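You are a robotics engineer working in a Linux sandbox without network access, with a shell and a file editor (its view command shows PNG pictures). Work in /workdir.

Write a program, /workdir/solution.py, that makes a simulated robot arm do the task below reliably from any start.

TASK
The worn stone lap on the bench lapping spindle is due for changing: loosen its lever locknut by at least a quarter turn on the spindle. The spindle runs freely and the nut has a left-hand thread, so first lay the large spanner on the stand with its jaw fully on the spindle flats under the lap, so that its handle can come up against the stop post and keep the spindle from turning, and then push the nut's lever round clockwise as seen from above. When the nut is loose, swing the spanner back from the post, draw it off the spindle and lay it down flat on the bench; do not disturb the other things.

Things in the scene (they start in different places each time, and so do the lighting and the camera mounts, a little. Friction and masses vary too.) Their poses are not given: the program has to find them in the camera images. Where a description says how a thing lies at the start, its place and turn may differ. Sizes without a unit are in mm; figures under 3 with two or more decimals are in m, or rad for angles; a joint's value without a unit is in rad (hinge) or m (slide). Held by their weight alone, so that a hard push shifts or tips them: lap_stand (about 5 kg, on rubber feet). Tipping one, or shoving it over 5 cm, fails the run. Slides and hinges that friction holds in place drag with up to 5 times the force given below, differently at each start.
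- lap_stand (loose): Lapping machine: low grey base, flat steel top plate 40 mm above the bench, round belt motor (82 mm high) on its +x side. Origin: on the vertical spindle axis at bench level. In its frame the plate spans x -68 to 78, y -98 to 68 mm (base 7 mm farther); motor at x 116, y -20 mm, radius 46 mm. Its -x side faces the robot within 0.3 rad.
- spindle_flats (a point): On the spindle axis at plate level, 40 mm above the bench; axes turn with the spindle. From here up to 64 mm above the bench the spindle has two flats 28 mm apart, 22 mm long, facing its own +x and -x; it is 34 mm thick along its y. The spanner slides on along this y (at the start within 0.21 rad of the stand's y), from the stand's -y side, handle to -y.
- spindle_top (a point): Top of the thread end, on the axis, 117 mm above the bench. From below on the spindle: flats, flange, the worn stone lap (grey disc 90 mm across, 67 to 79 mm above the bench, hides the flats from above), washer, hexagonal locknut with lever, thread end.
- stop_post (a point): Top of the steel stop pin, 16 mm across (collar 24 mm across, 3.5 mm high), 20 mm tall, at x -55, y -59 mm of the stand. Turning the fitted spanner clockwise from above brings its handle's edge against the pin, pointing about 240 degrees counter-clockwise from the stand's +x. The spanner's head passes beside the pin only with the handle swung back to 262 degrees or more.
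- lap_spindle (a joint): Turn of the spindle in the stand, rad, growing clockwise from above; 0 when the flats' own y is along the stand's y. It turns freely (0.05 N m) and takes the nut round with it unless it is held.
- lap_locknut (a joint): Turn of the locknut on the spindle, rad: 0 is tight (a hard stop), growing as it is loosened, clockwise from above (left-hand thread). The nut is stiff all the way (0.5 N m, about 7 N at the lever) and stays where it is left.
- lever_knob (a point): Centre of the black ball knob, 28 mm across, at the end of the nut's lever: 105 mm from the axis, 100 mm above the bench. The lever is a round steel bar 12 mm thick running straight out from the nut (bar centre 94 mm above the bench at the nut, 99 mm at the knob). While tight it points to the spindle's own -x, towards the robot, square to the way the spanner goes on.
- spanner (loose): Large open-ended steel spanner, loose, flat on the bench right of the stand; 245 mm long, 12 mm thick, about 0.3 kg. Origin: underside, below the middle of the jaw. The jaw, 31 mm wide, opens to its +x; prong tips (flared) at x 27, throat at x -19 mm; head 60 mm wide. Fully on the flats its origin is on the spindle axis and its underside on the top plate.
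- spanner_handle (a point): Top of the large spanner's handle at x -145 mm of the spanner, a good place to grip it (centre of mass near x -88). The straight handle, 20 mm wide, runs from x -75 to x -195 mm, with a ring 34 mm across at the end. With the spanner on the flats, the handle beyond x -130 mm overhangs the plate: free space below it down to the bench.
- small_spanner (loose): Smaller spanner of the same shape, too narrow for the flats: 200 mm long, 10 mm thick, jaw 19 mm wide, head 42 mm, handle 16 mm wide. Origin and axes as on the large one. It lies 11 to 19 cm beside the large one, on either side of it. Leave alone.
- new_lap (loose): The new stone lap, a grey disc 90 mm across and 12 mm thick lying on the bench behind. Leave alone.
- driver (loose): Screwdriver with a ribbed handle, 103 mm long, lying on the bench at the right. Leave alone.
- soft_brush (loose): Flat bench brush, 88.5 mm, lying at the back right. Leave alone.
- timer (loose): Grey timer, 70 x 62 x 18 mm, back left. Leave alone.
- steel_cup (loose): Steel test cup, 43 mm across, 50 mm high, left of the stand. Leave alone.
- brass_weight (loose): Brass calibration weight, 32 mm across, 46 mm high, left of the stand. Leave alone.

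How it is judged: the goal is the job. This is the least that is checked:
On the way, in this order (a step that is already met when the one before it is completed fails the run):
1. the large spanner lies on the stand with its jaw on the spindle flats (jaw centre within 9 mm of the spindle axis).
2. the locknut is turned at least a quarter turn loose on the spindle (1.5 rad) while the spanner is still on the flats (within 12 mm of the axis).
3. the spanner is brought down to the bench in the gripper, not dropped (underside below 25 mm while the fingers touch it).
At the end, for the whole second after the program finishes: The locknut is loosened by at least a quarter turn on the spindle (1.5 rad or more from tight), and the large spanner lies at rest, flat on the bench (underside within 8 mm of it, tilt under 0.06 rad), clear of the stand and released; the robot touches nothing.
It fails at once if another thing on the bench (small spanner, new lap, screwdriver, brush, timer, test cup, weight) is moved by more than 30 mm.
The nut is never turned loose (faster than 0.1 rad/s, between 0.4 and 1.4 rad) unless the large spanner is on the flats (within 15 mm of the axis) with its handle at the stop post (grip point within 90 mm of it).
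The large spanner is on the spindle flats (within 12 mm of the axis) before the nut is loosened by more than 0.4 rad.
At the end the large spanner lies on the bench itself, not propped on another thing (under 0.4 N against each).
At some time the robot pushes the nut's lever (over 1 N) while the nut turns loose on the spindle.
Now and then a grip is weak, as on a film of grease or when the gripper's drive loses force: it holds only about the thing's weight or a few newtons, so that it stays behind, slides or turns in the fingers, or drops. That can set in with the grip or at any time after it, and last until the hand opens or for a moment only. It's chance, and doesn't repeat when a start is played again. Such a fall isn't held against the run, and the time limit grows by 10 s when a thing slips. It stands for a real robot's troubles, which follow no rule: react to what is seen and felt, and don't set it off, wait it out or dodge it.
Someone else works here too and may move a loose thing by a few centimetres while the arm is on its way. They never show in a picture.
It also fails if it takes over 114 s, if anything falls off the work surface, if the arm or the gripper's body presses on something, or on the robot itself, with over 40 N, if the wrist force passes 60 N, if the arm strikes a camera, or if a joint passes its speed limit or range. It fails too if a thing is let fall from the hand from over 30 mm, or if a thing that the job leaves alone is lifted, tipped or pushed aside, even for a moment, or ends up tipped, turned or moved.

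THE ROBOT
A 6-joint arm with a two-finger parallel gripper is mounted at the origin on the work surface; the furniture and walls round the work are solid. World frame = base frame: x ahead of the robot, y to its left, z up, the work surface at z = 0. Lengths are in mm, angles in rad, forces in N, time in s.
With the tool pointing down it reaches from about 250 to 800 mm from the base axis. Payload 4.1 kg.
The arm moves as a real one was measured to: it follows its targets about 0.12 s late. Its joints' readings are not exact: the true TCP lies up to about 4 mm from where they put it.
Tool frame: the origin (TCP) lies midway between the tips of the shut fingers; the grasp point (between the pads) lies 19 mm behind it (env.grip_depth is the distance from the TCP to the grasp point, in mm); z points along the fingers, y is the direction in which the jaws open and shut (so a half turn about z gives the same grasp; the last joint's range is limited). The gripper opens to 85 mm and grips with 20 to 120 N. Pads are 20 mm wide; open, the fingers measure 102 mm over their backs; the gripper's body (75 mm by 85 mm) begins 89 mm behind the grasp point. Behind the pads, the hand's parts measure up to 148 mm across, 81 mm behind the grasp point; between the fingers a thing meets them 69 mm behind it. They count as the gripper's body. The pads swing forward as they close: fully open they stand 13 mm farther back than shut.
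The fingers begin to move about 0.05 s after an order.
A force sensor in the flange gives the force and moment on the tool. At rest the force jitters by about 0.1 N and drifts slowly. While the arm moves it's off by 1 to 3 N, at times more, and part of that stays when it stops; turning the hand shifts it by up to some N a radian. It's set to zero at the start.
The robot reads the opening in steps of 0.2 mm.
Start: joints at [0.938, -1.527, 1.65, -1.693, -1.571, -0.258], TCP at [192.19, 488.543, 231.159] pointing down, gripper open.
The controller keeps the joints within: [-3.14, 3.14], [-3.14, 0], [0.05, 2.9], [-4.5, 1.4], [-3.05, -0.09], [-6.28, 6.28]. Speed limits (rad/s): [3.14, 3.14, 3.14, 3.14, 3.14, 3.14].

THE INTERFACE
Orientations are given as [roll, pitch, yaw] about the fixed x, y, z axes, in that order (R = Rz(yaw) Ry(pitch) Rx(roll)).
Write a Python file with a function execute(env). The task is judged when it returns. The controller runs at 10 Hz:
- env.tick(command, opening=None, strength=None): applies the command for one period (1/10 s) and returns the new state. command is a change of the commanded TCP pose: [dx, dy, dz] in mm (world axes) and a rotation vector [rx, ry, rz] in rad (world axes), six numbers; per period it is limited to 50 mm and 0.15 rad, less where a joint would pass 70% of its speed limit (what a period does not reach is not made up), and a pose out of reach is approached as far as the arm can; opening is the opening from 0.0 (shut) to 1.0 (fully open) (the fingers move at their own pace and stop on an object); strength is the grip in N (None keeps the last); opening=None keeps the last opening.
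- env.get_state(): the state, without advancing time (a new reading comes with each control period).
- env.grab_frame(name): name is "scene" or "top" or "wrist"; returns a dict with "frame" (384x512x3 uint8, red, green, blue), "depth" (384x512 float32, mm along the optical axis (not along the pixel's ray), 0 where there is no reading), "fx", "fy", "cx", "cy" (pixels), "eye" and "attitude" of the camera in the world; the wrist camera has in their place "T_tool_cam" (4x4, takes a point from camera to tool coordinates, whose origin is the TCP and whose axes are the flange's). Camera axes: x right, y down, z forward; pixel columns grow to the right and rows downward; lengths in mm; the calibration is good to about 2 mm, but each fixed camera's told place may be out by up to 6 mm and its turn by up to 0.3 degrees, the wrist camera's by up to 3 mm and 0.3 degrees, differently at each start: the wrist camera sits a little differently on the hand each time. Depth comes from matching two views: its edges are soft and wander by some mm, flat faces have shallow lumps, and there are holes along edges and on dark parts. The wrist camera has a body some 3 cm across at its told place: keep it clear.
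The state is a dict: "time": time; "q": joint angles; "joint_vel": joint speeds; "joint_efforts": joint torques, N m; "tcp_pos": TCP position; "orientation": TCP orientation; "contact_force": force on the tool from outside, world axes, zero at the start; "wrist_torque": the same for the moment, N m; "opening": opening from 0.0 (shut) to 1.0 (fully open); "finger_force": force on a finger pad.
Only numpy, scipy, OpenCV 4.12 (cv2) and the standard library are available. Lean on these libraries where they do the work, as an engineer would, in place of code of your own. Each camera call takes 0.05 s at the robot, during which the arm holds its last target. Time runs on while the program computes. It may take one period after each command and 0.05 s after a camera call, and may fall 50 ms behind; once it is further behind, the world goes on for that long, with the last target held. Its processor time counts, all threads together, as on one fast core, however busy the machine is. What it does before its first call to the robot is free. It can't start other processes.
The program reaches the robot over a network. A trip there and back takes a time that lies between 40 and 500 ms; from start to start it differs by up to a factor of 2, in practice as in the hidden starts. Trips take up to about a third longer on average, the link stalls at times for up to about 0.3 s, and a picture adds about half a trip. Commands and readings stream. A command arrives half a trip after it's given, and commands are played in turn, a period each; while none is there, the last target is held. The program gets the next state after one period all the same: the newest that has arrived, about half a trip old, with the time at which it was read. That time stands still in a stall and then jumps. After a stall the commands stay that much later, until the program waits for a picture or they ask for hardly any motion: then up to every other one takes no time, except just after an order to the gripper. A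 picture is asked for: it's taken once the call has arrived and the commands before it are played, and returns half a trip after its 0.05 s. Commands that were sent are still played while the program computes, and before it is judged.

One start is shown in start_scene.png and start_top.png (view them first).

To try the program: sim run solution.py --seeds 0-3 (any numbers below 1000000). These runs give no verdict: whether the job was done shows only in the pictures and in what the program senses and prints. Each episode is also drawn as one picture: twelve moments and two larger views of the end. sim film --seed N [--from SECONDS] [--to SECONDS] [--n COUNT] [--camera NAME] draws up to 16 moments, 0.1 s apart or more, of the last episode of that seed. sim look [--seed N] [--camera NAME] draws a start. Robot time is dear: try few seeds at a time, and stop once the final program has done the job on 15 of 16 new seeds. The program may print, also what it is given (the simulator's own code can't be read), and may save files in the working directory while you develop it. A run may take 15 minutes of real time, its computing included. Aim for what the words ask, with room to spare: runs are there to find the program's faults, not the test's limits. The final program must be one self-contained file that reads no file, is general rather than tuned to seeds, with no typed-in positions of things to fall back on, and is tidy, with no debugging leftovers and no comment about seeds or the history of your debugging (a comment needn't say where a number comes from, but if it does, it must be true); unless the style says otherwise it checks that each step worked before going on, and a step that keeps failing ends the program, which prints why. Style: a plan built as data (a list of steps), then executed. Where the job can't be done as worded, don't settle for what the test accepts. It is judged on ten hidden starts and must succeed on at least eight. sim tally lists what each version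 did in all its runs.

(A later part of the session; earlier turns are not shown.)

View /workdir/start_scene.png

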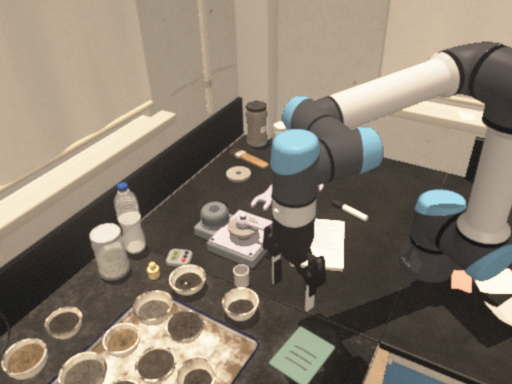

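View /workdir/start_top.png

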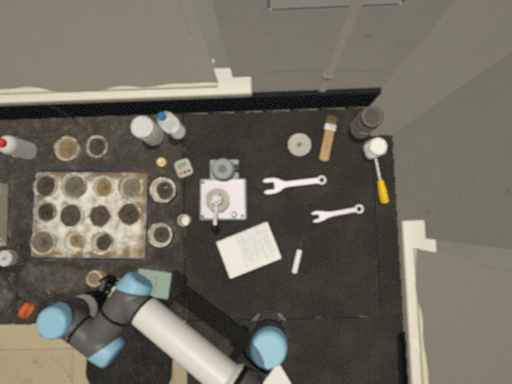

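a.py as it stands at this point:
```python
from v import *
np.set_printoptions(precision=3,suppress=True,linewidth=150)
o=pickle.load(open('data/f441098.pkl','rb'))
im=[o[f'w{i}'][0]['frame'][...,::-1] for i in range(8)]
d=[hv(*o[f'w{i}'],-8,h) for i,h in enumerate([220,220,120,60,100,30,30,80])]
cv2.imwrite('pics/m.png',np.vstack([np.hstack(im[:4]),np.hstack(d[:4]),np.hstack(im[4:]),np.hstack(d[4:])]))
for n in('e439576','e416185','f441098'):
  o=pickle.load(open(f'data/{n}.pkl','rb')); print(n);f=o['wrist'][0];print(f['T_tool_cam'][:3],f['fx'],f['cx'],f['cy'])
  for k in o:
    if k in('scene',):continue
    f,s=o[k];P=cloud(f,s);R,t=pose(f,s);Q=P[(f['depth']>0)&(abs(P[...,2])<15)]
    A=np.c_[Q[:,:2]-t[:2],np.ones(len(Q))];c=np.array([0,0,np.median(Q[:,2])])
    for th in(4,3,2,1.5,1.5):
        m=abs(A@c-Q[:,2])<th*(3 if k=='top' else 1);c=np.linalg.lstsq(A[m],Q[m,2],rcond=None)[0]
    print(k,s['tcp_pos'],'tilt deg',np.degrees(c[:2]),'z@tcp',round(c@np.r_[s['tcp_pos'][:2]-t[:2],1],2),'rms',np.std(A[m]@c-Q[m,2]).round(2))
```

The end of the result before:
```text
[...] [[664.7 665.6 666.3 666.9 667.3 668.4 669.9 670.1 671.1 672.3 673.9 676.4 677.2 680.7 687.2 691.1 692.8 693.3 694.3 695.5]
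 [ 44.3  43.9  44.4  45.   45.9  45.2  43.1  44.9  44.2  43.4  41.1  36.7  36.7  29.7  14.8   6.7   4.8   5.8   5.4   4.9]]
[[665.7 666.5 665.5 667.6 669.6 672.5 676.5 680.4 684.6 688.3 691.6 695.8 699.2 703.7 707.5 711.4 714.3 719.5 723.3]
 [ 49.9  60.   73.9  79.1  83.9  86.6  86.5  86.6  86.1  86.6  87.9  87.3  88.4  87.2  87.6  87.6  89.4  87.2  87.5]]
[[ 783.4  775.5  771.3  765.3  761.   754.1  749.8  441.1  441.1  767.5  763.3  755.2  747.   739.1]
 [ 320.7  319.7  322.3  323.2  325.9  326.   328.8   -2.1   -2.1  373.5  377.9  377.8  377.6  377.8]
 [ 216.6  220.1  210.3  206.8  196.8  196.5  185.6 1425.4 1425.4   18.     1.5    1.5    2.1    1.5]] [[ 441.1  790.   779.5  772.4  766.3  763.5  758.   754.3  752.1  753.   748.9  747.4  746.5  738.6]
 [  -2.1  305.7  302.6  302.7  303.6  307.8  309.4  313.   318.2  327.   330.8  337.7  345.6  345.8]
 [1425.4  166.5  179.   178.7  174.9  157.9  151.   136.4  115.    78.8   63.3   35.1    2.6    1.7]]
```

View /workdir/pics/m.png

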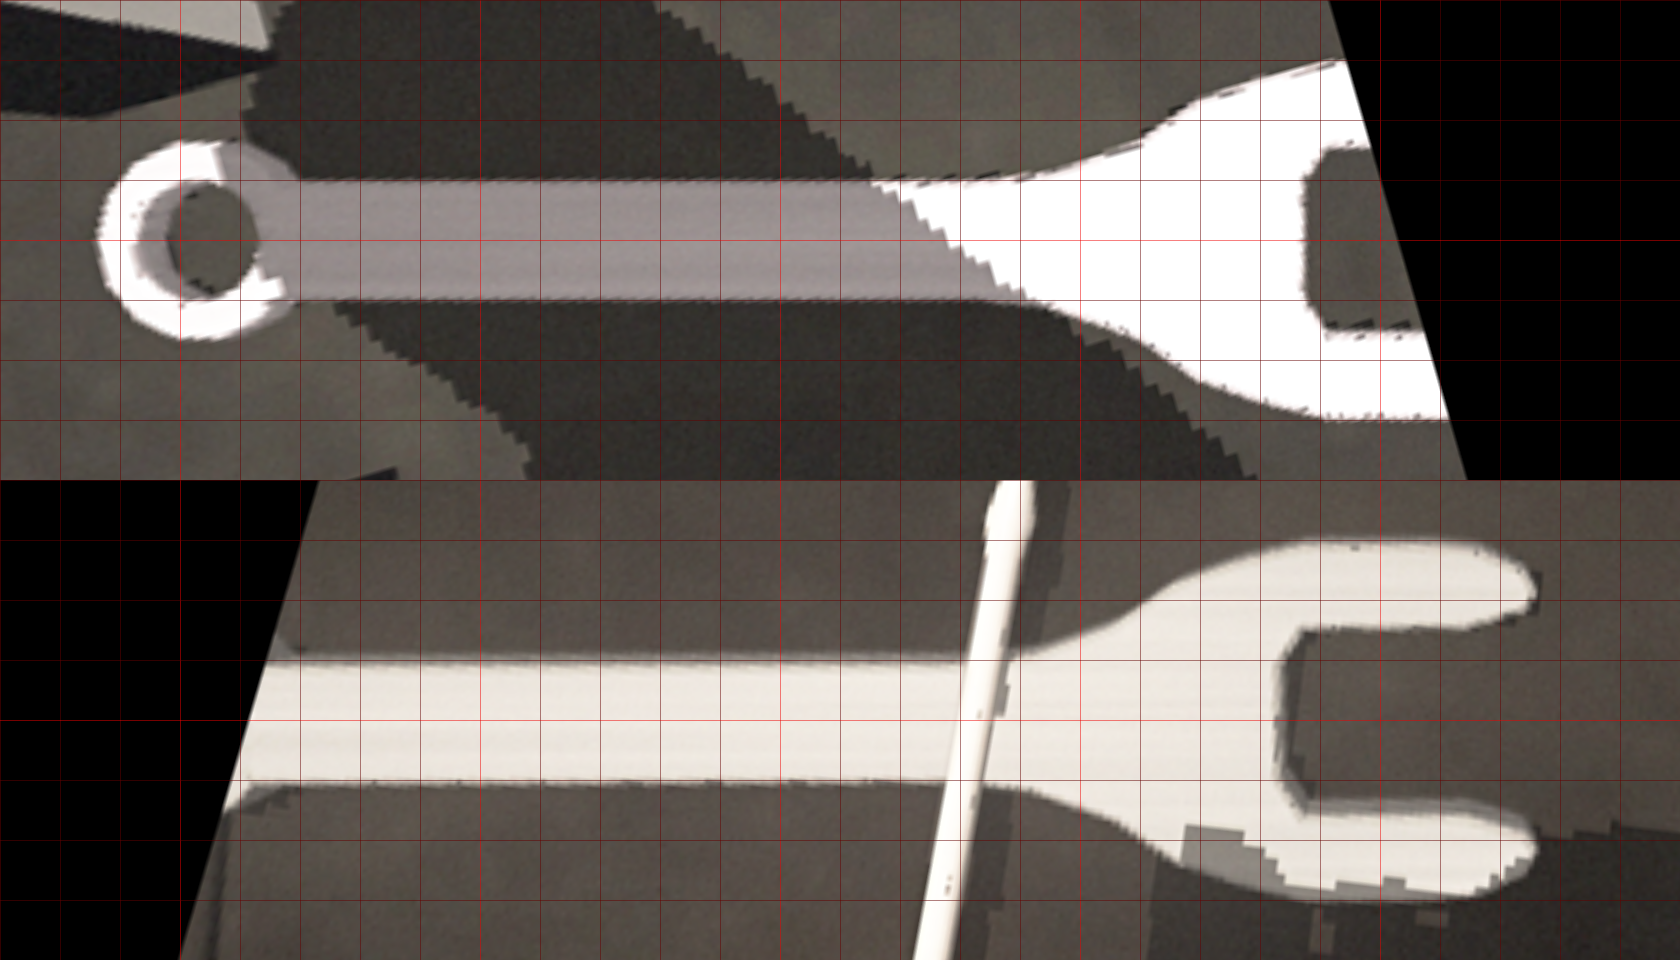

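```bash
cd /workdir; cat > solution.py <<'E'
"""Loosen the lever locknut of a lapping spindle while a spanner holds the spindle.

The job is the list PLAN at the end of this file; execute() works through it.
Lengths are in mm and angles in rad.  Poses are 4x4 matrices in the world frame,
with z measured from the bench as the wrist camera sees it.  A "bearing" is a
direction seen from the spindle axis, counter-clockwise from the stand's +x.
"""
from collections import Counter, namedtuple

import cv2
import numpy as np
from scipy import ndimage, stats
from scipy.spatial.transform import Rotation

cv2.setNumThreads(1)
DEG = np.pi / 180

# The stand, in its own frame.
BASE_CORNERS = np.array([(-75, -105), (85, -105), (85, 75), (-75, 75)], float)
BASE_Z, PLATE_Z = 32.0, 40.0
LAP_Z, LAP_RADIUS, LAP_THICKNESS = 79.0, 45.0, 12.0
MOTOR_XY, MOTOR_RADIUS = np.array([116.0, -20.0]), 46.0
POST_XY = np.array([-55.0, -59.0])
KNOB_REACH, KNOB_RADIUS = 105.0, 14.0

# The large spanner, in its own frame.  HALF_OUTLINE runs from the throat to the ring.
THICKNESS, HANDLE_WIDTH, BALANCE_X = 12.0, 20.0, -88.0
RING_X, RING_RADIUS = -203.0, 17.0
HALF_OUTLINE = [(-19, 9.5), (-15, 15.3), (12, 15.5), (20, 17.5), (24.5, 21.5), (22, 25.5),
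                (17, 28.5), (10, 30), (-15, 30), (-26, 27.3), (-36, 23.8), (-46, 17.2),
                (-56, 13.3), (-66, 10.8), (-75, 10), (-187, 10)]
JAW_PLAY = 8.5 * DEG            # turn of the flats in the jaw, to either side

# The gripper, in the tool frame.
FULL_OPENING = 85.0
FINGER_THICKNESS = 8.5
PAD_SIDE_X = 10.0               # side face of the pads
PAD_HEEL_Z = -74.2              # rear end of the pads when fully open

# How the job is done.
GRIP_PLACES = np.arange(-112.0, -168.0, -4.0)   # along the handle, best first
GRIP_OPENING = 40.0
TIP_GAP = 2.0                   # fingertips above the spanner's underside
RELEASE_GAP = 0.4               # underside above its support when the hand opens
CARRY_Z = PLATE_Z + 5           # underside while carried and while slid on or off
SAFE_Z = 145.0                  # fingertips above everything on the stand
PUSH_Z = 86.0                   # fingertips while they push the knob
STAND_OFF, GATE = 145.0, 54.0   # jaw to axis: clear of the base; just short of the flats
SLIDE_BEARINGS = (267 * DEG, 284 * DEG)         # the head passes the post with room
REST_BEARING = 243.5 * DEG      # handle just short of the post's collar
LOOSEN_AIM, LOOSEN_LEAST = 1.95, 1.7
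TRIES = 4


class StepFailed(Exception):
    """A step did not have the effect it should have had."""


def require(condition, why):
    if not condition:
        raise StepFailed(why)


# ------------------------------------------------------------------ geometry

def rigid(rotation, position):
    pose = np.eye(4)
    pose[:3, :3], pose[:3, 3] = rotation.as_matrix(), position
    return pose


def at(x=0.0, y=0.0, z=0.0, yaw=0.0, pitch=0.0, roll=0.0):
    return rigid(Rotation.from_euler("xyz", [roll, pitch, yaw]), [x, y, z])


DOWN = at(roll=np.pi)           # the tool pointing down, with its x unchanged
inv = np.linalg.inv


def apply(pose, points):
    """Transform 3-D points, or 2-D points in plan view."""
    n = points.shape[-1]
    return points @ pose[:n, :n].T + pose[:n, 3]


def wrap(angle):
    return (angle + np.pi) % (2 * np.pi) - np.pi


def yaw_of(pose):
    return np.arctan2(pose[1, 0], pose[0, 0])


def tilt_of(pose):
    return np.arccos(min(1.0, abs(pose[2, 2])))


def level(pose, z):
    """The same place and heading, lying level at height z."""
    return at(pose[0, 3], pose[1, 3], z, yaw_of(pose))


def apart(a, b):
    return np.linalg.norm(a[:2, 3] - b[:2, 3])


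def turn_between(a, b):
    return Rotation.from_matrix(b[:3, :3] @ a[:3, :3].T).as_rotvec()


def blend(a, b, share):
    turn = Rotation.from_rotvec(share * turn_between(a, b)) * Rotation.from_matrix(a[:3, :3])
    return rigid(turn, a[:3, 3] + share * (b[:3, 3] - a[:3, 3]))


def circle(centre, radius, start=0.0, stop=2 * np.pi, count=48):
    angles = np.linspace(start, stop, count, endpoint=False)
    return np.asarray(centre) + radius * np.c_[np.cos(angles), np.sin(angles)]


def lattice(xs, ys):
    return np.stack(np.meshgrid(xs, ys), -1)


# -------------------------------------------------------------------- models

# Points on a thing's upper edges, their outward normals, the height of the wall below
# each, and how much higher than the edge the surface just inside it may be.
Edges = namedtuple("Edges", "points normals wall headroom")


def edges_of(polygon, z, wall, headroom, spacing=2.5):
    """Sample a counter-clockwise polygon."""
    points, normals = [], []
    for a, b in zip(polygon, np.roll(polygon, -1, 0)):
        length = np.linalg.norm(b - a)
        count = max(1, round(length / spacing))
        for share in (np.arange(count) + 0.5) / count:
            points.append([*(a + share * (b - a)), z])
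            normals.append([(b - a)[1] / length, (a - b)[0] / length, 0])
    ones = np.ones(len(points))
    return Edges(np.array(points), np.array(normals), wall * ones, headroom * ones)


SPANNER_OUTLINE = np.vstack([HALF_OUTLINE,
                             circle((RING_X, 0), RING_RADIUS, 50 * DEG, 330 * DEG, 14),
                             np.array(HALF_OUTLINE)[::-1] * (1, -1)])
SPANNER_EDGES = edges_of(SPANNER_OUTLINE, THICKNESS, THICKNESS, 0)
SPANNER_SPINE = np.array([(x, 0, THICKNESS) for x in range(-180, -26, 3)], float)
SPANNER_MIDDLE = at(-95.0)
STAND_OUTLINES = [BASE_CORNERS, circle(MOTOR_XY, MOTOR_RADIUS)]
STAND_EDGES = Edges(*map(np.concatenate, zip(
    edges_of(BASE_CORNERS, BASE_Z, BASE_Z, PLATE_Z - BASE_Z),
    edges_of(circle((0, 0), LAP_RADIUS), LAP_Z, LAP_THICKNESS, 0))))


# ---------------------------------------------------------------- perception

class Grid:
    """A square patch of the bench in plan view; columns run along x, rows along y."""

    def __init__(self, centre, half_size, cell):
        steps = np.arange(-round(half_size / cell), round(half_size / cell) + 1) * cell
        self.xy = lattice(centre[0] + steps, centre[1] + steps)
        self.cell, self.shape = cell, self.xy.shape[:2]

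    def index(self, xy):
        return (xy - self.xy[0, 0]) / self.cell

    def read(self, image, xy, outside=np.nan):
        index = self.index(xy)
        return ndimage.map_coordinates(image, [index[..., 1], index[..., 0]],
                                       order=0, cval=outside)

    def fill(self, polygons):
        mask = np.zeros(self.shape, np.uint8)
        for polygon in polygons:
            cv2.fillPoly(mask, [np.rint(16 * self.index(polygon)).astype(np.int32)], 1, shift=4)
        return mask > 0

    def distance_to(self, mask):
        return self.cell * cv2.distanceTransform((~mask).astype(np.uint8), cv2.DIST_L2, 5)

    def heights(self, points):
        """Mean height of the points in each cell; NaN where there are none."""
        col, row = np.rint(self.index(points[:, :2])).astype(int).T
        n = self.shape[0]
        inside = (col >= 0) & (col < n) & (row >= 0) & (row < n)
        cells = (row * n + col)[inside]
        count = np.bincount(cells, minlength=n * n)
        total = np.bincount(cells, points[inside, 2], n * n)
        return np.where(count > 0, total / np.maximum(count, 1), np.nan).reshape(self.shape)

    def match(self, evidence, polygons, yaws, band):
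        """Best pose and score (up to 1) of a silhouette in a map of +1 thing, -1 no thing."""
        patch = Grid((0, 0), max(np.hypot(*p.T).max() for p in polygons) + band, self.cell)
        margin = patch.shape[0] // 2
        best_score, best_pose = -np.inf, None
        for yaw in yaws:
            body = patch.fill([apply(at(yaw=yaw), p) for p in polygons])
            inner = body & (patch.distance_to(~body) <= 2 * band)
            outer = ~body & (patch.distance_to(body) <= band)
            template = (inner / inner.sum() - outer / outer.sum()) / 2
            scores = cv2.matchTemplate(evidence.astype(np.float32),
                                       template.astype(np.float32), cv2.TM_CCORR)
            _, score, _, (col, row) = cv2.minMaxLoc(scores)
            if score > best_score:
                best_score, best_pose = score, at(*self.xy[row + margin, col + margin], yaw=yaw)
        return best_pose, best_score


class View:
    """A picture with its depth turned into points, given the camera's pose."""

    def __init__(self, shot, camera):
        self.shot, self.camera = shot, camera
        self.valid = shot["depth"] > 0
        nearest = ndimage.distance_transform_edt(~self.valid, return_distances=False,
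                                                 return_indices=True)
        depth = shot["depth"][tuple(nearest)]
        rows, cols = np.indices(depth.shape)
        self.points = apply(camera, np.dstack([(cols - shot["cx"]) / shot["fx"] * depth,
                                               (rows - shot["cy"]) / shot["fy"] * depth, depth]))

    def level_to_bench(self, pivot, noise):
        """Tilt the view about pivot and shift it to put the bench at z = 0; return the shift."""
        points = self.points[::4, ::4][self.valid[::4, ::4]]
        points = points[abs(points[:, 2]) < 14]
        require(len(points) > 300, "the bench is not in view")
        design = np.c_[points[:, :2] - pivot[:2], np.ones(len(points))]
        plane = np.array([0, 0, np.percentile(points[:, 2], 40)])
        for width in (6, 4, 2.5, 2.5):
            near = abs(design @ plane - points[:, 2]) < width * noise
            plane = np.linalg.lstsq(design[near], points[near, 2], rcond=None)[0]
        fix = at(z=-plane[2]) @ at(*pivot, pitch=plane[0], roll=-plane[1]) @ at(*-pivot)
        self.points, self.camera = apply(fix, self.points), fix @ self.camera
        return plane[2]

    def sample(self, image, points):
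        """What an image shows along the rays through world points; NaN out of view."""
        x, y, z = np.moveaxis(apply(inv(self.camera), points), -1, 0)
        shot = self.shot
        return ndimage.map_coordinates(
            image, [y / z * shot["fy"] + shot["cy"], x / z * shot["fx"] + shot["cx"]],
            order=1, cval=np.nan)

    def height_over(self, points):
        """How far above each world point the surface seen in its direction lies."""
        return self.sample(self.points[..., 2], points) - points[..., 2]

    def heights(self, grid):
        return grid.heights(self.points[self.valid])


def fit_edges(view, edges, pose):
    """Slide and turn a pose until the model's edges lie on the steps in the depth picture.

    Returns the pose, the number of edge points that agree with the picture, and
    their share of the edge points that are in view.
    """
    for reach in (7.0, 5.0, 4.5, 4.5):
        points, normals = apply(pose, edges.points), edges.normals @ pose[:3, :3].T
        across = ((np.arange(20) + 0.5) / 10 - 1) * reach
        profile = view.height_over(points[:, None] + normals[:, None] * across[:, None])
        in_view = profile.max(1) < edges.headroom + 4
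        drop = -profile[:, -2:].mean(1)
        step = in_view & (profile[:, :2].mean(1) > -3.5) & (drop > 6)
        if step.sum() < 15:
            return pose, 0, 0.0
        points, normals, drop = points[step], normals[step], drop[step]
        offset = reach * (2 * np.clip(1 + profile[step] / drop[:, None], 0, 1).mean(1) - 1)
        # A wall that faces the camera makes the step appear farther out.
        sight = view.camera[:3, 3] - points
        facing = np.maximum(0, (sight * normals).sum(1) / sight[:, 2])
        wall = np.minimum(edges.wall[step], drop)
        offset -= facing * wall * (1 - wall / (2 * drop))
        # Unknowns: shift in x and y, turn (mm at 100 mm), and an even swell of the outline.
        centre = points.mean(0)
        moment = np.cross(points - centre, normals)[:, 2] / 100
        design = np.c_[normals[:, :2], moment, np.ones(len(points))]
        weights = np.ones(len(points))
        for _ in range(6):
            weighted = design.T * weights
            change = np.linalg.solve(weighted @ design + np.diag([0.1, 0.1, 0.1, 5]),
                                     weighted @ offset)
            misfit = offset - design @ change
            weights = 1 / (1 + misfit ** 2)
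        pose = at(*change[:2]) @ at(*centre, yaw=change[2] / 100) @ at(*-centre) @ pose
    agreeing = int((abs(misfit + change[3]) < 1.7).sum())
    return pose, agreeing, agreeing / in_view.sum()


def match_stand(view, grid, yaws):
    heights = view.heights(grid)
    evidence = 1.0 * ((heights > 22) & (heights < 125)) - (heights <= 22)
    return grid.match(evidence, STAND_OUTLINES, yaws, band=12)


def locate_stand(view, guess):
    """The stand's pose from a wrist view, given its pose to within a few centimetres."""
    rough, _ = match_stand(view, Grid(guess[:2, 3], 220, 3),
                           yaw_of(guess) + np.arange(-3, 4) * 0.03)
    pose, agreeing, share = fit_edges(view, STAND_EDGES, rough)
    require(agreeing >= 40 and share > 0.45, "the stand is not where it was expected")
    return pose


def raised_things(grid, heights, stand):
    """Map of +1 where something lies on the bench or the plate, -1 where they are bare."""
    local = apply(inv(stand), grid.xy)
    on_base = ((local > BASE_CORNERS[0] - 5) & (local < BASE_CORNERS[2] + 5)).all(-1)
    fixture = ((np.linalg.norm(local, axis=-1) < LAP_RADIUS + 4)
               | (np.linalg.norm(local - POST_XY, axis=-1) < 12)
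               | (np.linalg.norm(local - MOTOR_XY, axis=-1) < MOTOR_RADIUS + 6))
    rise = np.where(fixture | (heights > LAP_Z), np.nan, heights - PLATE_Z * on_base)
    return 1.0 * (rise > 6) - (rise <= 6)


def rest_on_spine(pose, rise):
    """Raise and pitch a spanner pose by the heights measured over its centre line."""
    seen = np.isfinite(rise)
    require(seen.sum() >= 10, "too little of the spanner is in view")
    x, rise = SPANNER_SPINE[seen, 0], rise[seen]
    line = stats.siegelslopes(rise, x)
    near = abs(np.polyval(tuple(line), x) - rise) < 2
    require(near.sum() >= 8, "the top of the spanner cannot be made out")
    slope, lift = np.polyfit(x[near], rise[near], 1)
    return at(z=lift) @ pose @ at(pitch=-np.arctan(slope))


def locate_spanner(view, guess, stand, shift=45, turn=0.35):
    """The large spanner's pose, level or pitched, from a wrist view."""
    grid = Grid((guess @ SPANNER_MIDDLE)[:2, 3], 135 + shift, 2)
    heights = view.heights(grid)
    middle, _ = grid.match(raised_things(grid, heights, stand),
                           [apply(inv(SPANNER_MIDDLE), SPANNER_OUTLINE)],
                           yaw_of(guess) + np.arange(-turn, turn + 0.01, 0.035), band=8)
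    pose = middle @ inv(SPANNER_MIDDLE)
    pose = rest_on_spine(pose, grid.read(heights, apply(pose, SPANNER_SPINE)[:, :2]) - THICKNESS)
    for _ in range(2):
        pose, agreeing, share = fit_edges(view, SPANNER_EDGES, pose)
        rise = view.height_over(apply(pose, SPANNER_SPINE))
        pose = rest_on_spine(pose, np.where(abs(rise) < 8, rise, np.nan))
    require(agreeing >= 35 and share > 0.55, "the large spanner is not where it was expected")
    return pose


def choose_grip(view, spanner, stand):
    """The place on the handle nearest the balance point with room for both fingers."""
    grid = Grid((spanner @ SPANNER_MIDDLE)[:2, 3], 120, 2)
    taken = np.maximum(0, raised_things(grid, view.heights(grid), stand))
    fingers = lattice(np.arange(-16, 17, 2), np.r_[-34:-15:2, 16:35:2])
    blocked = [grid.read(taken, apply(spanner @ at(x), fingers), 0).sum() for x in GRIP_PLACES]
    return GRIP_PLACES[np.argmin(np.maximum(blocked, 2))]


def lever_bearing(view, stand):
    x, y, z = apply(inv(stand), view.points[view.valid]).T
    bar = (abs(np.hypot(x, y) - 62) < 24) & (abs(z - 102) < 7)
    require(bar.sum() > 60, "the nut's lever is not in view")
    angles = np.arctan2(y[bar], x[bar])
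    mean = stats.circmean(angles, 1.5 * np.pi, -0.5 * np.pi)
    return mean + np.median(wrap(angles - mean))


class Overview:
    """The bench within the arm's reach, as the top camera shows it."""

    def __init__(self, shot):
        self.view = View(shot, rigid(Rotation.from_euler("xyz", shot["attitude"]), shot["eye"]))
        self.view.level_to_bench(np.asarray(shot["eye"]), noise=2.0)
        self.grid = Grid((500, 0), 520, 4)
        self.heights = self.view.heights(self.grid)
        whiteness = self.view.sample(shot["frame"].min(-1).astype(float),
                                     np.dstack([self.grid.xy, np.full(self.grid.shape, 10.0)]))
        bench = np.nanmedian(whiteness[abs(self.heights) < 3])
        steel = np.nanpercentile(whiteness[self.heights < 50], 97)
        self.paleness = np.nan_to_num((whiteness - bench) / (steel - bench))

    def stand(self):
        pose, score = match_stand(self.view, self.grid, np.arange(-0.66, 0.67, 0.04))
        require(score > 0.45, "the top camera does not show the stand")
        return pose

    def spanner(self):
        evidence = np.clip(4 * self.paleness - 2, -1, 1)
        evidence[self.heights > LAP_Z] = 0
        middle, score = self.grid.match(evidence, [apply(inv(SPANNER_MIDDLE), SPANNER_OUTLINE)],
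                                        np.arange(-np.pi, np.pi, 0.06), band=10)
        require(score > 0.4, "the top camera does not show the large spanner")
        return middle @ inv(SPANNER_MIDDLE)

    def room(self, stand, spanner):
        """Map of the distance to the nearest thing other than the large spanner."""
        grid = self.grid
        heights = ndimage.median_filter(np.nan_to_num(self.heights, nan=50.0), 3)
        taken = (abs(heights) > 7) | (self.paleness > 0.35)
        taken &= grid.distance_to(grid.fill([apply(spanner, SPANNER_OUTLINE)])) > 10
        taken |= grid.distance_to(grid.fill([apply(stand, p) for p in STAND_OUTLINES])) < 12
        return grid.distance_to(taken)


def free_spot(grid, room, near, wanted):
    """The nearest pose on the bench with the wanted room round the spanner and the fingers."""
    footprint = np.vstack([SPANNER_EDGES.points[::4, :2], SPANNER_SPINE[::4, :2],
                           lattice(GRIP_PLACES[::3], (-28, 28)).reshape(-1, 2)])
    shifts = lattice(*[np.arange(-208, 209, 8)] * 2).reshape(-1, 2)
    options = []
    for turn in np.arange(-4, 5) * 0.15:
        pose = level(near, 0) @ SPANNER_MIDDLE @ at(yaw=turn) @ inv(SPANNER_MIDDLE)
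        gaps = grid.read(room, apply(pose, footprint) + shifts[:, None], 0).min(1)
        merit = np.minimum(gaps, wanted) - 0.05 * np.hypot(*shifts.T) - 6 * abs(turn)
        reach = np.hypot(*((pose @ SPANNER_MIDDLE)[:2, 3] + shifts).T)
        merit[(reach < 350) | (reach > 730)] = -np.inf
        best = merit.argmax()
        options.append((merit[best], gaps[best], at(*shifts[best]) @ pose))
    _, gap, pose = max(options, key=lambda option: option[0])
    require(gap >= 8, "there is no free place on the bench for the spanner")
    return pose


# -------------------------------------------------------------------- motion

class Arm:
    """Smooth force-guarded moves, the gripper and the wrist camera."""

    def __init__(self, env):
        self.env = env
        self.state = env.get_state()
        self.command = self.reported()
        self.bench_z = 0.0          # height the arm reports with the TCP on the bench
        self.camera = None          # the wrist camera in the tool frame

    def reported(self):
        return rigid(Rotation.from_euler("xyz", self.state["orientation"]), self.state["tcp_pos"])

    @property
    def pose(self):
        return at(z=-self.bench_z) @ self.command

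    @property
    def width(self):
        return self.state["opening"] * FULL_OPENING

    def tick(self, pose=None, width=None, strength=None):
        target = self.command if pose is None else at(z=self.bench_z) @ pose
        change = np.r_[target[:3, 3] - self.command[:3, 3], turn_between(self.command, target)]
        opening = None if width is None else width / FULL_OPENING
        self.state = self.env.tick(change.tolist(), opening, strength)
        self.command = target

    def arrived(self):
        now = self.reported()
        return (np.linalg.norm(now[:3, 3] - self.command[:3, 3]) < 0.4
                and np.linalg.norm(turn_between(now, self.command)) < 0.003)

    def follow(self, path, seconds, limit, settle):
        """Follow path(0..1); back off and fail if the force changes by more than limit."""
        ticks = max(3, int(np.ceil(10 * seconds)))
        ramp = np.minimum(np.arange(1, ticks + 4), np.arange(ticks + 3, 0, -1)).clip(max=4)
        shares = np.r_[np.cumsum(ramp) / ramp.sum(), np.ones(12 if settle else 0)]
        resting = np.array(self.state["contact_force"])
        trail = [self.pose]
        for share in shares:
            self.tick(path(share))
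            force = np.linalg.norm(self.state["contact_force"] - resting)
            if force > limit:
                self.back_off(trail)
                raise StepFailed(f"the hand met a force of {force:.0f} N")
            trail.append(self.pose)
            if share == 1 and self.arrived():
                break

    def back_off(self, trail):
        """Return along the trail to a little before the place where the hand was stopped."""
        stopped = self.state["tcp_pos"] - np.array([0, 0, self.bench_z])
        reached = np.argmin([np.linalg.norm(pose[:3, 3] - stopped) for pose in trail])
        start, target = self.pose, trail[max(0, reached - 2)]
        ticks = 1 + int(max(np.linalg.norm(target[:3, 3] - start[:3, 3]) / 35,
                            np.linalg.norm(turn_between(start, target)) / 0.12))
        for tick in range(1, ticks + 8):
            self.tick(blend(start, target, min(1, tick / ticks)))

    def move(self, target, speed=280.0, limit=20.0, settle=True, held=np.eye(4)):
        """Take the tool, or a frame held in it, straight to target."""
        start = self.pose @ held
        seconds = max(np.linalg.norm(target[:3, 3] - start[:3, 3]) / speed,
                      np.linalg.norm(turn_between(start, target)) / min(1.3, speed / 150))
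        self.follow(lambda share: blend(start, target, share) @ inv(held), seconds, limit, settle)

    def swing(self, axis, angle, rate, limit=20.0):
        """Carry the tool round the z axis of a frame."""
        local = inv(axis) @ self.pose
        self.follow(lambda share: axis @ at(yaw=share * angle) @ local,
                    abs(angle) / rate, limit, True)

    def rise(self):
        if self.pose[2, 3] < SAFE_Z - 5:
            self.move(at(z=SAFE_Z - self.pose[2, 3]) @ self.pose, speed=200, settle=False)

    def fingers(self, width, strength=None):
        """Open or close, and wait until the fingers get there or stop on something."""
        widths = [self.width]
        for _ in range(25):
            before = self.state["time"]
            self.tick(width=width, strength=strength)
            if self.state["time"] > before:
                widths.append(self.width)
            stopped = len(widths) > 3 and np.ptp(widths[-3:]) < 0.3 and np.ptp(widths) > 2
            if stopped or abs(self.width - width) < 1:
                break

    def calibrate_camera(self):
        """Correct the wrist camera's told place by where it sees the open finger pads."""
        shot = self.env.grab_frame("wrist")
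        told = np.asarray(shot["T_tool_cam"])
        view = View(shot, told)
        x, y, z = view.points[view.valid].T
        pads = (abs(z + 45) < 20) & (abs(abs(y) - 45) < 10) & (abs(x) < 18)
        faces = [pads & (abs(x) < 4) & (side * y > 0) for side in (-1, 1)]
        require(min(face.sum() for face in faces) > 50, "the finger pads are not in view")
        left, right = (np.median(y[face]) for face in faces)
        behind = np.maximum(left - y, y - right)
        sides = pads & (abs(behind - 4) < 2)
        heels = (abs(z - PAD_HEEL_Z) < 7) & (abs(x) < 6) & (abs(behind - 1.7) < 0.8)
        require(min(sides.sum(), heels.sum()) > 20, "the finger pads are not in view")
        error = np.array([np.median(x[sides]) - PAD_SIDE_X, (left + right) / 2,
                          np.median(z[heels]) - PAD_HEEL_Z])
        self.camera = at(*-error) @ told

    def look(self):
        """A wrist view, levelled to the bench, with the hand itself left out."""
        shot = self.env.grab_frame("wrist")
        self.state = self.env.get_state()
        tool = self.reported()
        view = View(shot, tool @ self.camera)
        x, y, z = np.moveaxis(apply(inv(tool), view.points), -1, 0)
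        beside = abs(y) - self.width / 2
        view.valid &= ~((abs(x) < 22) & (abs(y) < 80) & (z < -45))
        view.valid &= ~((abs(x) < 13) & (beside > -1.5) & (beside < 12) & (z < 4))
        self.bench_z = view.level_to_bench(tool[:3, 3], noise=0.7)
        return view


# ------------------------------------------------------------------- the job

class Job:
    """What is known about the scene, and the actions that the plan is made of."""

    def __init__(self, env):
        self.env, self.arm = env, Arm(env)
        self.stand = self.spanner = None    # latest poses
        self.stand_from_top = None          # the stand's pose according to the top camera
        self.grid = self.room = None        # free room on the bench
        self.grip_x = None                  # where on the handle to grip
        self.held = None                    # the spanner in the tool frame, while gripped
        self.lever = None                   # the lever's bearing

    # What is known

    def jaw_distance(self):
        return apart(self.spanner, self.stand)

    def handle_bearing(self):
        return 1.5 * np.pi + wrap(yaw_of(self.spanner) - yaw_of(self.stand) - np.pi / 2)

    def nut_turn(self):
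        """Turn of the nut on the spindle, with the play of the jaw counted against it."""
        return self.handle_bearing() - JAW_PLAY - np.pi / 2 - self.lever

    def on_slide(self, distance):
        """The carried spanner lined up with the flats, its jaw at a distance from the axis."""
        bearing = np.clip(self.lever + np.pi / 2, *SLIDE_BEARINGS)
        return self.stand @ at(z=CARRY_Z, yaw=bearing - np.pi) @ at(-distance)

    def overview(self):
        return Overview(self.env.grab_frame("top"))

    def look_at_stand(self):
        """Measure the stand and the lever from where a fitted spanner shows too."""
        self.arm.rise()
        self.arm.tick(width=FULL_OPENING)
        self.arm.move(self.stand @ at(yaw=-25 * DEG) @ at(-45, -45, 175) @ DOWN)
        view = self.arm.look()
        self.stand = locate_stand(view, self.stand)
        self.lever = lever_bearing(view, self.stand)
        return view

    def look_at_spanner(self):
        self.arm.rise()
        self.arm.tick(width=FULL_OPENING)
        self.arm.move(level(self.spanner, 165) @ at(-80) @ DOWN)
        view = self.arm.look()
        self.spanner = locate_spanner(view, self.spanner, self.stand, shift=85, turn=0.8)
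        self.grip_x = choose_grip(view, self.spanner, self.stand)

    def check_hold(self):
        """Measure the spanner in the hand again; fail if it has slipped."""
        require(abs(self.arm.width - HANDLE_WIDTH) < 2.5, "the spanner has left the fingers")
        view = self.arm.look()
        expected = self.arm.pose @ self.held
        self.spanner = locate_spanner(view, expected, self.stand, turn=0.105)
        self.held = inv(self.arm.pose) @ self.spanner
        slip = inv(expected) @ self.spanner
        require(abs(slip[2, 3]) < 3 and tilt_of(slip) < 0.03 and abs(slip[0, 3]) < 6,
                "the spanner has slipped in the fingers")
        return view

    # Moves with the spanner in the hand

    def carry(self, target, speed, limit=15.0, settle=True):
        self.arm.move(target, speed, limit, settle, self.held)
        self.spanner = target

    def swing_handle(self, bearing):
        self.arm.swing(self.stand, bearing - self.handle_bearing(), rate=0.35)
        self.spanner = self.arm.pose @ self.held

    def withdraw(self, distance):
        """Swing the handle back from the post if need be, then draw the spanner straight out."""
        if self.jaw_distance() < 25 and self.handle_bearing() < SLIDE_BEARINGS[0] - DEG:
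            self.swing_handle(270 * DEG)
        if self.jaw_distance() < distance - 3:
            ahead = (inv(self.spanner) @ self.stand)[0, 3]
            if ahead < GATE - 15:
                self.carry(self.spanner @ at(ahead - GATE), speed=40, settle=False)
                ahead = GATE
            self.carry(self.spanner @ at(ahead - distance), speed=100)

    def release(self):
        self.arm.fingers(GRIP_OPENING)
        self.held = None
        require(self.arm.width > HANDLE_WIDTH + 8, "the fingers did not open")

    # Steps

    def calibrate(self):
        self.arm.calibrate_camera()

    def survey(self):
        overview = self.overview()
        self.stand = self.stand_from_top = overview.stand()
        self.spanner = overview.spanner()
        self.grid, self.room = overview.grid, overview.room(self.stand, self.spanner)

    def find_spanner(self):
        """Look where the spanner was last; failing that, ask the top camera."""
        try:
            self.look_at_spanner()
        except StepFailed:
            self.arm.rise()
            self.arm.move(level(self.stand @ at(-200, 250), 260) @ DOWN)
            self.spanner = self.overview().spanner()
            self.look_at_spanner()

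    def pick_up(self):
        """Grip the handle wherever the spanner lies and hold it level at carrying height."""
        arm = self.arm
        arm.tick(width=GRIP_OPENING)
        arm.move(level(self.spanner @ at(self.grip_x), SAFE_Z) @ DOWN, settle=False)
        for _ in range(TRIES):
            aim = self.spanner @ at(self.grip_x)
            arm.move(aim @ at(z=34) @ DOWN, speed=180)
            view = arm.look()
            self.spanner = locate_spanner(view, self.spanner, self.stand)
            if apart(aim, self.spanner @ at(self.grip_x)) < 6:
                break
            self.grip_x = choose_grip(view, self.spanner, self.stand)
        else:
            raise StepFailed("the spanner does not stay in one place")
        lying = self.spanner
        grip = lying @ at(self.grip_x, 0, TIP_GAP) @ DOWN
        arm.move(grip @ at(z=-16), speed=80, settle=False)
        arm.move(grip, speed=25, limit=10)
        arm.fingers(0, strength=35 + 0.7 * (BALANCE_X - self.grip_x))
        try:
            require(abs(arm.width - HANDLE_WIDTH) < 2.5, "the fingers did not close on the handle")
            self.held = inv(grip) @ lying
            self.carry(level(lying, CARRY_Z), speed=60)
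            view = self.check_hold()
        except StepFailed:
            arm.move(at(z=8) @ grip if grip[2, 3] < PLATE_Z - 5 else arm.pose, speed=40)
            self.spanner = lying
            self.release()
            raise
        if self.jaw_distance() < GATE:
            self.stand = locate_stand(view, self.stand)

    def bring_to_stand(self):
        """Take the spanner to the start of its slide, unless it is over the plate already."""
        if self.jaw_distance() < STAND_OFF - 25:
            return
        self.carry(self.on_slide(STAND_OFF), speed=160)
        seen = self.overview().stand()
        if apart(seen, self.stand_from_top) > 10:
            self.stand = seen @ inv(self.stand_from_top) @ self.stand
            self.stand_from_top = seen
            self.carry(self.on_slide(STAND_OFF), speed=100)
        self.check_hold()

    def slide_on(self):
        """Line the jaw up just short of the flats, then slide it home."""
        if self.jaw_distance() > 12:
            self.withdraw(GATE)
            for _ in range(TRIES):
                self.carry(self.on_slide(GATE), speed=70)
                self.stand = locate_stand(self.check_hold(), self.stand)
                if apart(self.spanner, self.on_slide(GATE)) < 5:
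                    break
            else:
                raise StepFailed("the jaw does not line up with the flats")
            self.carry(self.on_slide(GATE - 8), speed=30, settle=False)
            home = self.on_slide(0)
        else:
            home = at(*self.stand[:2, 3], CARRY_Z, yaw_of(self.spanner))
        self.carry(home, speed=18, limit=10)
        self.stand = locate_stand(self.check_hold(), self.stand)
        require(self.jaw_distance() < 4, "the jaw did not go fully onto the flats")

    def lay_at_post(self):
        self.swing_handle(REST_BEARING)
        self.check_hold()
        self.carry(level(self.spanner, PLATE_Z + RELEASE_GAP), speed=8)
        self.release()

    def check_seat(self):
        view = self.look_at_stand()
        self.spanner = locate_spanner(view, self.spanner, self.stand)
        self.grip_x = choose_grip(view, self.spanner, self.stand)
        if self.nut_turn() < LOOSEN_LEAST:
            require(self.jaw_distance() < 5 and abs(self.spanner[2, 3] - PLATE_Z) < 3
                    and tilt_of(self.spanner) < 0.04, "the spanner is not seated on the flats")
            require(self.handle_bearing() < REST_BEARING + 5 * DEG,
                    "the spanner's handle is not at the post")

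    def push_lever(self):
        """Push the knob round clockwise with the back of the shut fingers."""
        arm, gap = self.arm, 8.0
        behind = KNOB_RADIUS + FINGER_THICKNESS + gap
        start = self.stand @ at(yaw=self.lever) @ at(KNOB_REACH, behind, PUSH_Z, np.pi) @ DOWN
        arm.tick(width=0, strength=100)
        arm.move(at(z=SAFE_Z - PUSH_Z) @ start)
        arm.fingers(0)
        arm.move(start, speed=80, limit=12)
        arm.swing(self.stand, self.nut_turn() - LOOSEN_AIM - gap / KNOB_REACH, rate=0.35, limit=42)
        arm.swing(self.stand, gap / KNOB_REACH, rate=0.35, limit=55)

    def check_nut(self):
        self.check_seat()
        require(self.nut_turn() >= LOOSEN_LEAST,
                f"the nut has turned only {self.nut_turn():.2f} rad")

    def draw_off(self):
        self.withdraw(STAND_OFF)
        self.check_hold()

    def lay_on_bench(self):
        spot = free_spot(self.grid, self.room, self.spanner, wanted=32)
        self.carry(level(spot, CARRY_Z), speed=140, settle=False)
        self.carry(level(spot, 18), speed=80)
        self.check_hold()
        self.carry(level(spot, 4), speed=40, settle=False)
        self.carry(level(spot, RELEASE_GAP), speed=8)
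        self.release()

    def check_laid(self):
        self.find_spanner()
        require(tilt_of(self.spanner) < 0.03 and abs(self.spanner[2, 3]) < 4,
                "the spanner does not lie flat on the bench")
        require(self.jaw_distance() > STAND_OFF, "the spanner is not clear of the stand")

    # Remedies

    def set_down_and_find(self):
        """Put a badly held spanner down where it can rest, let go, and see how it lies."""
        if self.held is not None:
            try:
                if self.arm.width > HANDLE_WIDTH / 2:
                    self.set_down()
            finally:
                self.release()
        self.find_spanner()

    def set_down(self):
        """Leave the spanner on the flats if it is on them, or else lower it to the bench."""
        self.spanner = level(self.arm.pose @ self.held, self.arm.pose[2, 3] - TIP_GAP)
        self.held = inv(self.arm.pose) @ self.spanner
        if self.jaw_distance() < 7:
            return
        self.withdraw(STAND_OFF)
        spot = free_spot(self.grid, self.room, self.spanner, wanted=12)
        self.carry(level(spot, self.spanner[2, 3]), speed=80, settle=False)
        # The handle may have sunk as far as the fingertips.
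        self.carry(level(spot, THICKNESS - TIP_GAP - 1), speed=35)


# If a step fails, its remedy is applied and the plan resumes at the step named in resume.
Step = namedtuple("Step", "name action remedy resume", defaults=(None, None))

PLAN = [
    Step("calibrate the wrist camera", Job.calibrate),
    Step("survey the bench", Job.survey),
    Step("measure the stand", Job.look_at_stand),
    Step("find the spanner", Job.find_spanner),
    Step("pick up the spanner", Job.pick_up, Job.set_down_and_find),
    Step("bring it to the stand", Job.bring_to_stand, Job.set_down_and_find, "pick up the spanner"),
    Step("slide it onto the flats", Job.slide_on, Job.set_down_and_find, "pick up the spanner"),
    Step("lay it at the post", Job.lay_at_post, Job.set_down_and_find, "check its seat"),
    Step("check its seat", Job.check_seat, Job.set_down_and_find, "pick up the spanner"),
    Step("push the lever round", Job.push_lever, None, "check its seat"),
    Step("check the nut", Job.check_nut, None, "check its seat"),
    Step("grip the spanner again", Job.pick_up, Job.set_down_and_find),
    Step("draw it off the spindle", Job.draw_off, Job.set_down_and_find, "grip the spanner again"),
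    Step("lay it on the bench", Job.lay_on_bench, Job.set_down_and_find, "grip the spanner again"),
    Step("check how it lies", Job.check_laid, None, "grip the spanner again"),
]


def attempt(job, name, action):
    try:
        action(job)
    except StepFailed as failure:
        print(f"{job.arm.state['time']:.1f} s, {name}: {failure}")
        return False
    return True


def execute(env):
    job = Job(env)
    names = [step.name for step in PLAN]
    failures = Counter()
    index = 0
    while index < len(PLAN):
        step = PLAN[index]
        if attempt(job, step.name, step.action):
            index += 1
            continue
        failures[step.name] += 1
        if failures[step.name] >= TRIES:
            print(f"Stopped: '{step.name}' failed {TRIES} times.")
            return
        if step.remedy and not any(attempt(job, "recover", step.remedy) for _ in range(2)):
            print(f"Stopped: could not recover after '{step.name}' failed.")
            return
        index = names.index(step.resume or step.name)
    print("Done: the nut is loose and the spanner lies on the bench.")
E
cat > devtail.py <<'E'

# ---- development wrapper
import pickle
_exec, _attempt, _fit = execute, attempt, fit_edges
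LOG=dict(ticks=[],shots=[],marks=[])
VERB=int(open('verb').read())
def fmt(p): return 'None' if p is None else f"({p[0,3]:.1f},{p[1,3]:.1f},{p[2,3]:.1f} y{yaw_of(p)/DEG:.1f} p{np.arcsin(p[2,0])/DEG:.1f})"
def fit_edges(v,e,p):
    r=_fit(v,e,p)
    LOG.setdefault('fits',[]).append((e is STAND_EDGES,r[1],r[2]))
    if VERB>1: print('      fit','stand' if e is STAND_EDGES else 'span',fmt(p),'->',fmt(r[0]),r[1],round(r[2],2))
    return r
def attempt(job,name,action):
    LOG['job']=job; LOG['step']=name; LOG['n0']=n=len(LOG['ticks']); ok=_attempt(job,name,action)
    F=np.array([t['contact_force'] for t in LOG['ticks'][max(0,n-1):]] or [[0,0,0]])
    x=''
    if job.lever is not None: x=f"jaw {job.jaw_distance():.1f} hb {job.handle_bearing()/DEG:.1f} lev {job.lever/DEG:.1f} nut {job.nut_turn():.2f} g{job.grip_x} bz {job.arm.bench_z:.1f}"
    if VERB or not ok or name.startswith(('check','push')): print(f"{job.arm.state['time']:5.1f} {name[:16]:16s} {'ok' if ok else 'FAIL'} F{np.linalg.norm(F-F[0],axis=1).max():.0f} st{fmt(job.stand)} sp{fmt(job.spanner)} {x}")
    LOG['marks'].append((job.arm.state['time'],name,ok)); return ok
class Env:
    def __init__(s,e): s.e=e
    def get_state(s): return s.e.get_state()
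    def tick(s,c,o=None,st=None):
        c,o,st=HOOK(c,o,st)
        r=s.e.tick(c,o,st); LOG['ticks'].append(r); return r
    def grab_frame(s,n):
        f=s.e.grab_frame(n); LOG['shots'].append((n,f,s.e.get_state())); return f
def HOOK(c,o,st): return c,o,st
def execute(env):
    E=Env(env)
    try: _exec(E)
    finally:
        E.grab_frame('top'); LOG.pop('job')
        n=f'data/r{int(LOG["shots"][1][1]["eye"][0]*1000)}.pkl'
        print(n,'minfit stand',[round(min(f[i] for f in LOG['fits'] if f[0]),2) for i in(1,2)],'span',[round(min(f[i] for f in LOG['fits'] if not f[0]),2) for i in (1,2)]); pickle.dump(LOG,open(n,'wb'))
E
cat > off.py <<'E'
import pickle,time
open('verb','w').write('2')
exec(open('solution.py').read()+open('devtail.py').read())
class Fake:
    def __init__(s,o): s.o=o;s.k='wrist'
    def get_state(s): return s.o[s.k][1]
    def grab_frame(s,n): return s.o[s.k][0]
ims=[]
for n,st,sp in(('e439576',['w0'],['w1','w2']),('e416185',['w0'],['w1','w2']),('f441098',['w0','w1','w2','w3','w4'],['w5','w6'])):
    o=pickle.load(open(f'data/{n}.pkl','rb'));e=Fake(o);a=Arm(e);a.calibrate_camera();print(n,(a.camera-o['wrist'][0]['T_tool_cam'])[:3,3])
    t=time.time();ov=Overview(o['top'][0]);S=ov.stand();t1=time.time();P=ov.spanner();room=ov.room(S,P);print(fmt(S),fmt(P),t1-t,time.time()-t)
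    t=time.time();sp_=free_spot(ov.grid,room,S@at(yaw=np.pi/2)@at(-145),32);print('spot',fmt(sp_),time.time()-t)
    im=np.clip(room*4+60*(room>0),0,200).astype('u1');im[ov.grid.fill([apply(sp_,SPANNER_OUTLINE)])]=255;ims.append(cv2.resize(im.T[::-1,::-1],None,fx=2,fy=2))
    for k in st:
        e.k=k;t=time.time();v=a.look()
        try: s=locate_stand(v,S);print(k,a.bench_z,lever_bearing(v,s)/DEG,time.time()-t)
        except StepFailed as x:print(x)
    for k in sp:
        e.k=k;t=time.time();v=a.look()
        try: p=locate_spanner(v,P,S,85,.8);print(k,fmt(p),choose_grip(v,p,S),time.time()-t)
        except StepFailed as x:print(x)
cv2.imwrite('pics/m.png',np.hstack(ims))
E
python3 off.py
```

View /workdir/pics/m.png

```text
e439576 [1.17419861 2.65800632 0.96436834]
(524.0,196.0,0.0 y17.2 p0.0) (508.8,-221.4,0.0 y84.7 p0.0) 0.13966131210327148 0.2677001953125
spot (514.2,4.2,0.0 y133.0 p0.0) 0.10691714286804199
      fit stand (527.0,193.0,0.0 y13.8 p0.0) -> (528.4,191.2,0.0 y14.1 p0.0) 275 0.9
w0 2.703011412343634 184.825014238065 0.06556057929992676
      fit span (511.6,-225.7,0.1 y83.0 p0.1) -> (511.9,-224.8,0.1 y83.4 p0.1) 189 0.99
      fit span (511.9,-224.8,0.1 y83.4 p0.0) -> (511.9,-224.8,0.1 y83.4 p0.0) 189 0.99
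w1 (511.9,-224.8,0.1 y83.4 p0.0) -112.0 0.1430957317352295
      fit span (511.6,-225.7,-0.1 y83.0 p-0.1) -> (512.6,-225.2,-0.1 y83.5 p-0.1) 217 0.99
      fit span (512.6,-225.2,-0.2 y83.5 p-0.1) -> (512.6,-225.2,-0.2 y83.5 p-0.1) 217 0.99
w2 (512.6,-225.2,-0.1 y83.5 p-0.0) -120.0 0.13954520225524902
e416185 [-1.98848713  0.0964652  -0.63501072]
(572.0,104.0,0.0 y-5.7 p-0.0) (574.4,-254.1,0.0 y81.3 p0.0) 0.08470630645751953 0.2083742618560791
spot (387.5,-90.8,0.0 y75.7 p0.0) 0.0686192512512207
      fit stand (569.0,101.0,0.0 y-7.4 p-0.0) -> (570.0,103.5,0.0 y-7.3 p0.0) 232 0.92
w0 2.768314785529524 189.7337052085806 0.05324101448059082
      fit span (576.0,-254.0,-0.5 y81.6 p-0.4) -> (576.6,-256.5,-0.5 y80.5 p-0.4) 109 0.69
      fit span (576.6,-256.5,-0.1 y80.5 p-0.1) -> (576.5,-256.5,-0.1 y80.5 p-0.1) 109 0.69
w1 (576.5,-256.5,-0.1 y80.5 p-0.1) -112.0 0.13706398010253906
      fit span (578.0,-248.0,-0.3 y81.6 p-0.1) -> (577.2,-256.5,-0.3 y80.8 p-0.1) 132 0.73
      fit span (577.2,-256.5,-0.3 y80.8 p-0.2) -> (577.3,-256.4,-0.3 y80.7 p-0.2) 131 0.72
w2 (577.3,-256.4,-0.3 y80.7 p-0.2) -164.0 0.13355612754821777
f441098 [-0.09370252  0.78582222  1.90435085]
(592.0,168.0,0.0 y1.1 p0.0) (514.9,-100.4,0.0 y105.3 p0.0) 0.09084606170654297 0.21404790878295898
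spot (450.9,79.0,0.0 y91.1 p0.0) 0.07765889167785645
      fit stand (589.0,165.0,0.0 y2.9 p0.0) -> (591.3,164.8,0.0 y2.3 p0.0) 265 0.97
w0 2.2137469319375778 189.65235078161086 0.06559920310974121
      fit stand (592.0,156.0,0.0 y1.1 p0.0) -> (591.1,165.2,-0.0 y2.4 p0.0) 189 0.86
w1 2.3837727282748054 189.37419333717318 0.04721951484680176
      fit stand (592.0,153.0,0.0 y1.1 p0.0) -> (591.0,165.3,0.0 y2.5 p0.0) 227 0.88
w2 2.3939060072223386 189.48665701640664 0.04730701446533203
      fit stand (595.0,165.0,0.0 y1.1 p0.0) -> (591.7,163.9,0.0 y2.3 p0.0) 82 0.88
the nut's lever is not in view
      fit stand (592.0,165.0,0.0 y1.1 p0.0) -> (592.8,164.9,0.0 y2.2 p0.0) 67 0.94
the nut's lever is not in view
      fit span (502.4,-80.5,-0.1 y105.6 p0.0) -> (502.3,-79.8,-0.1 y105.9 p0.0) 199 0.97
      fit span (502.3,-79.8,-0.1 y105.9 p0.0) -> (502.3,-79.8,-0.1 y105.9 p0.0) 199 0.97
w5 (502.3,-79.8,-0.1 y105.9 p0.0) -112.0 0.1367816925048828
      fit span (502.4,-80.5,-0.0 y105.6 p-0.0) -> (502.4,-80.0,-0.0 y106.1 p-0.0) 201 1.0
      fit span (502.4,-80.0,-0.4 y106.1 p-0.2) -> (502.4,-80.0,-0.4 y106.1 p-0.2) 202 1.0
w6 (502.4,-80.0,-0.4 y106.1 p-0.1) -112.0 0.13426923751831055
```

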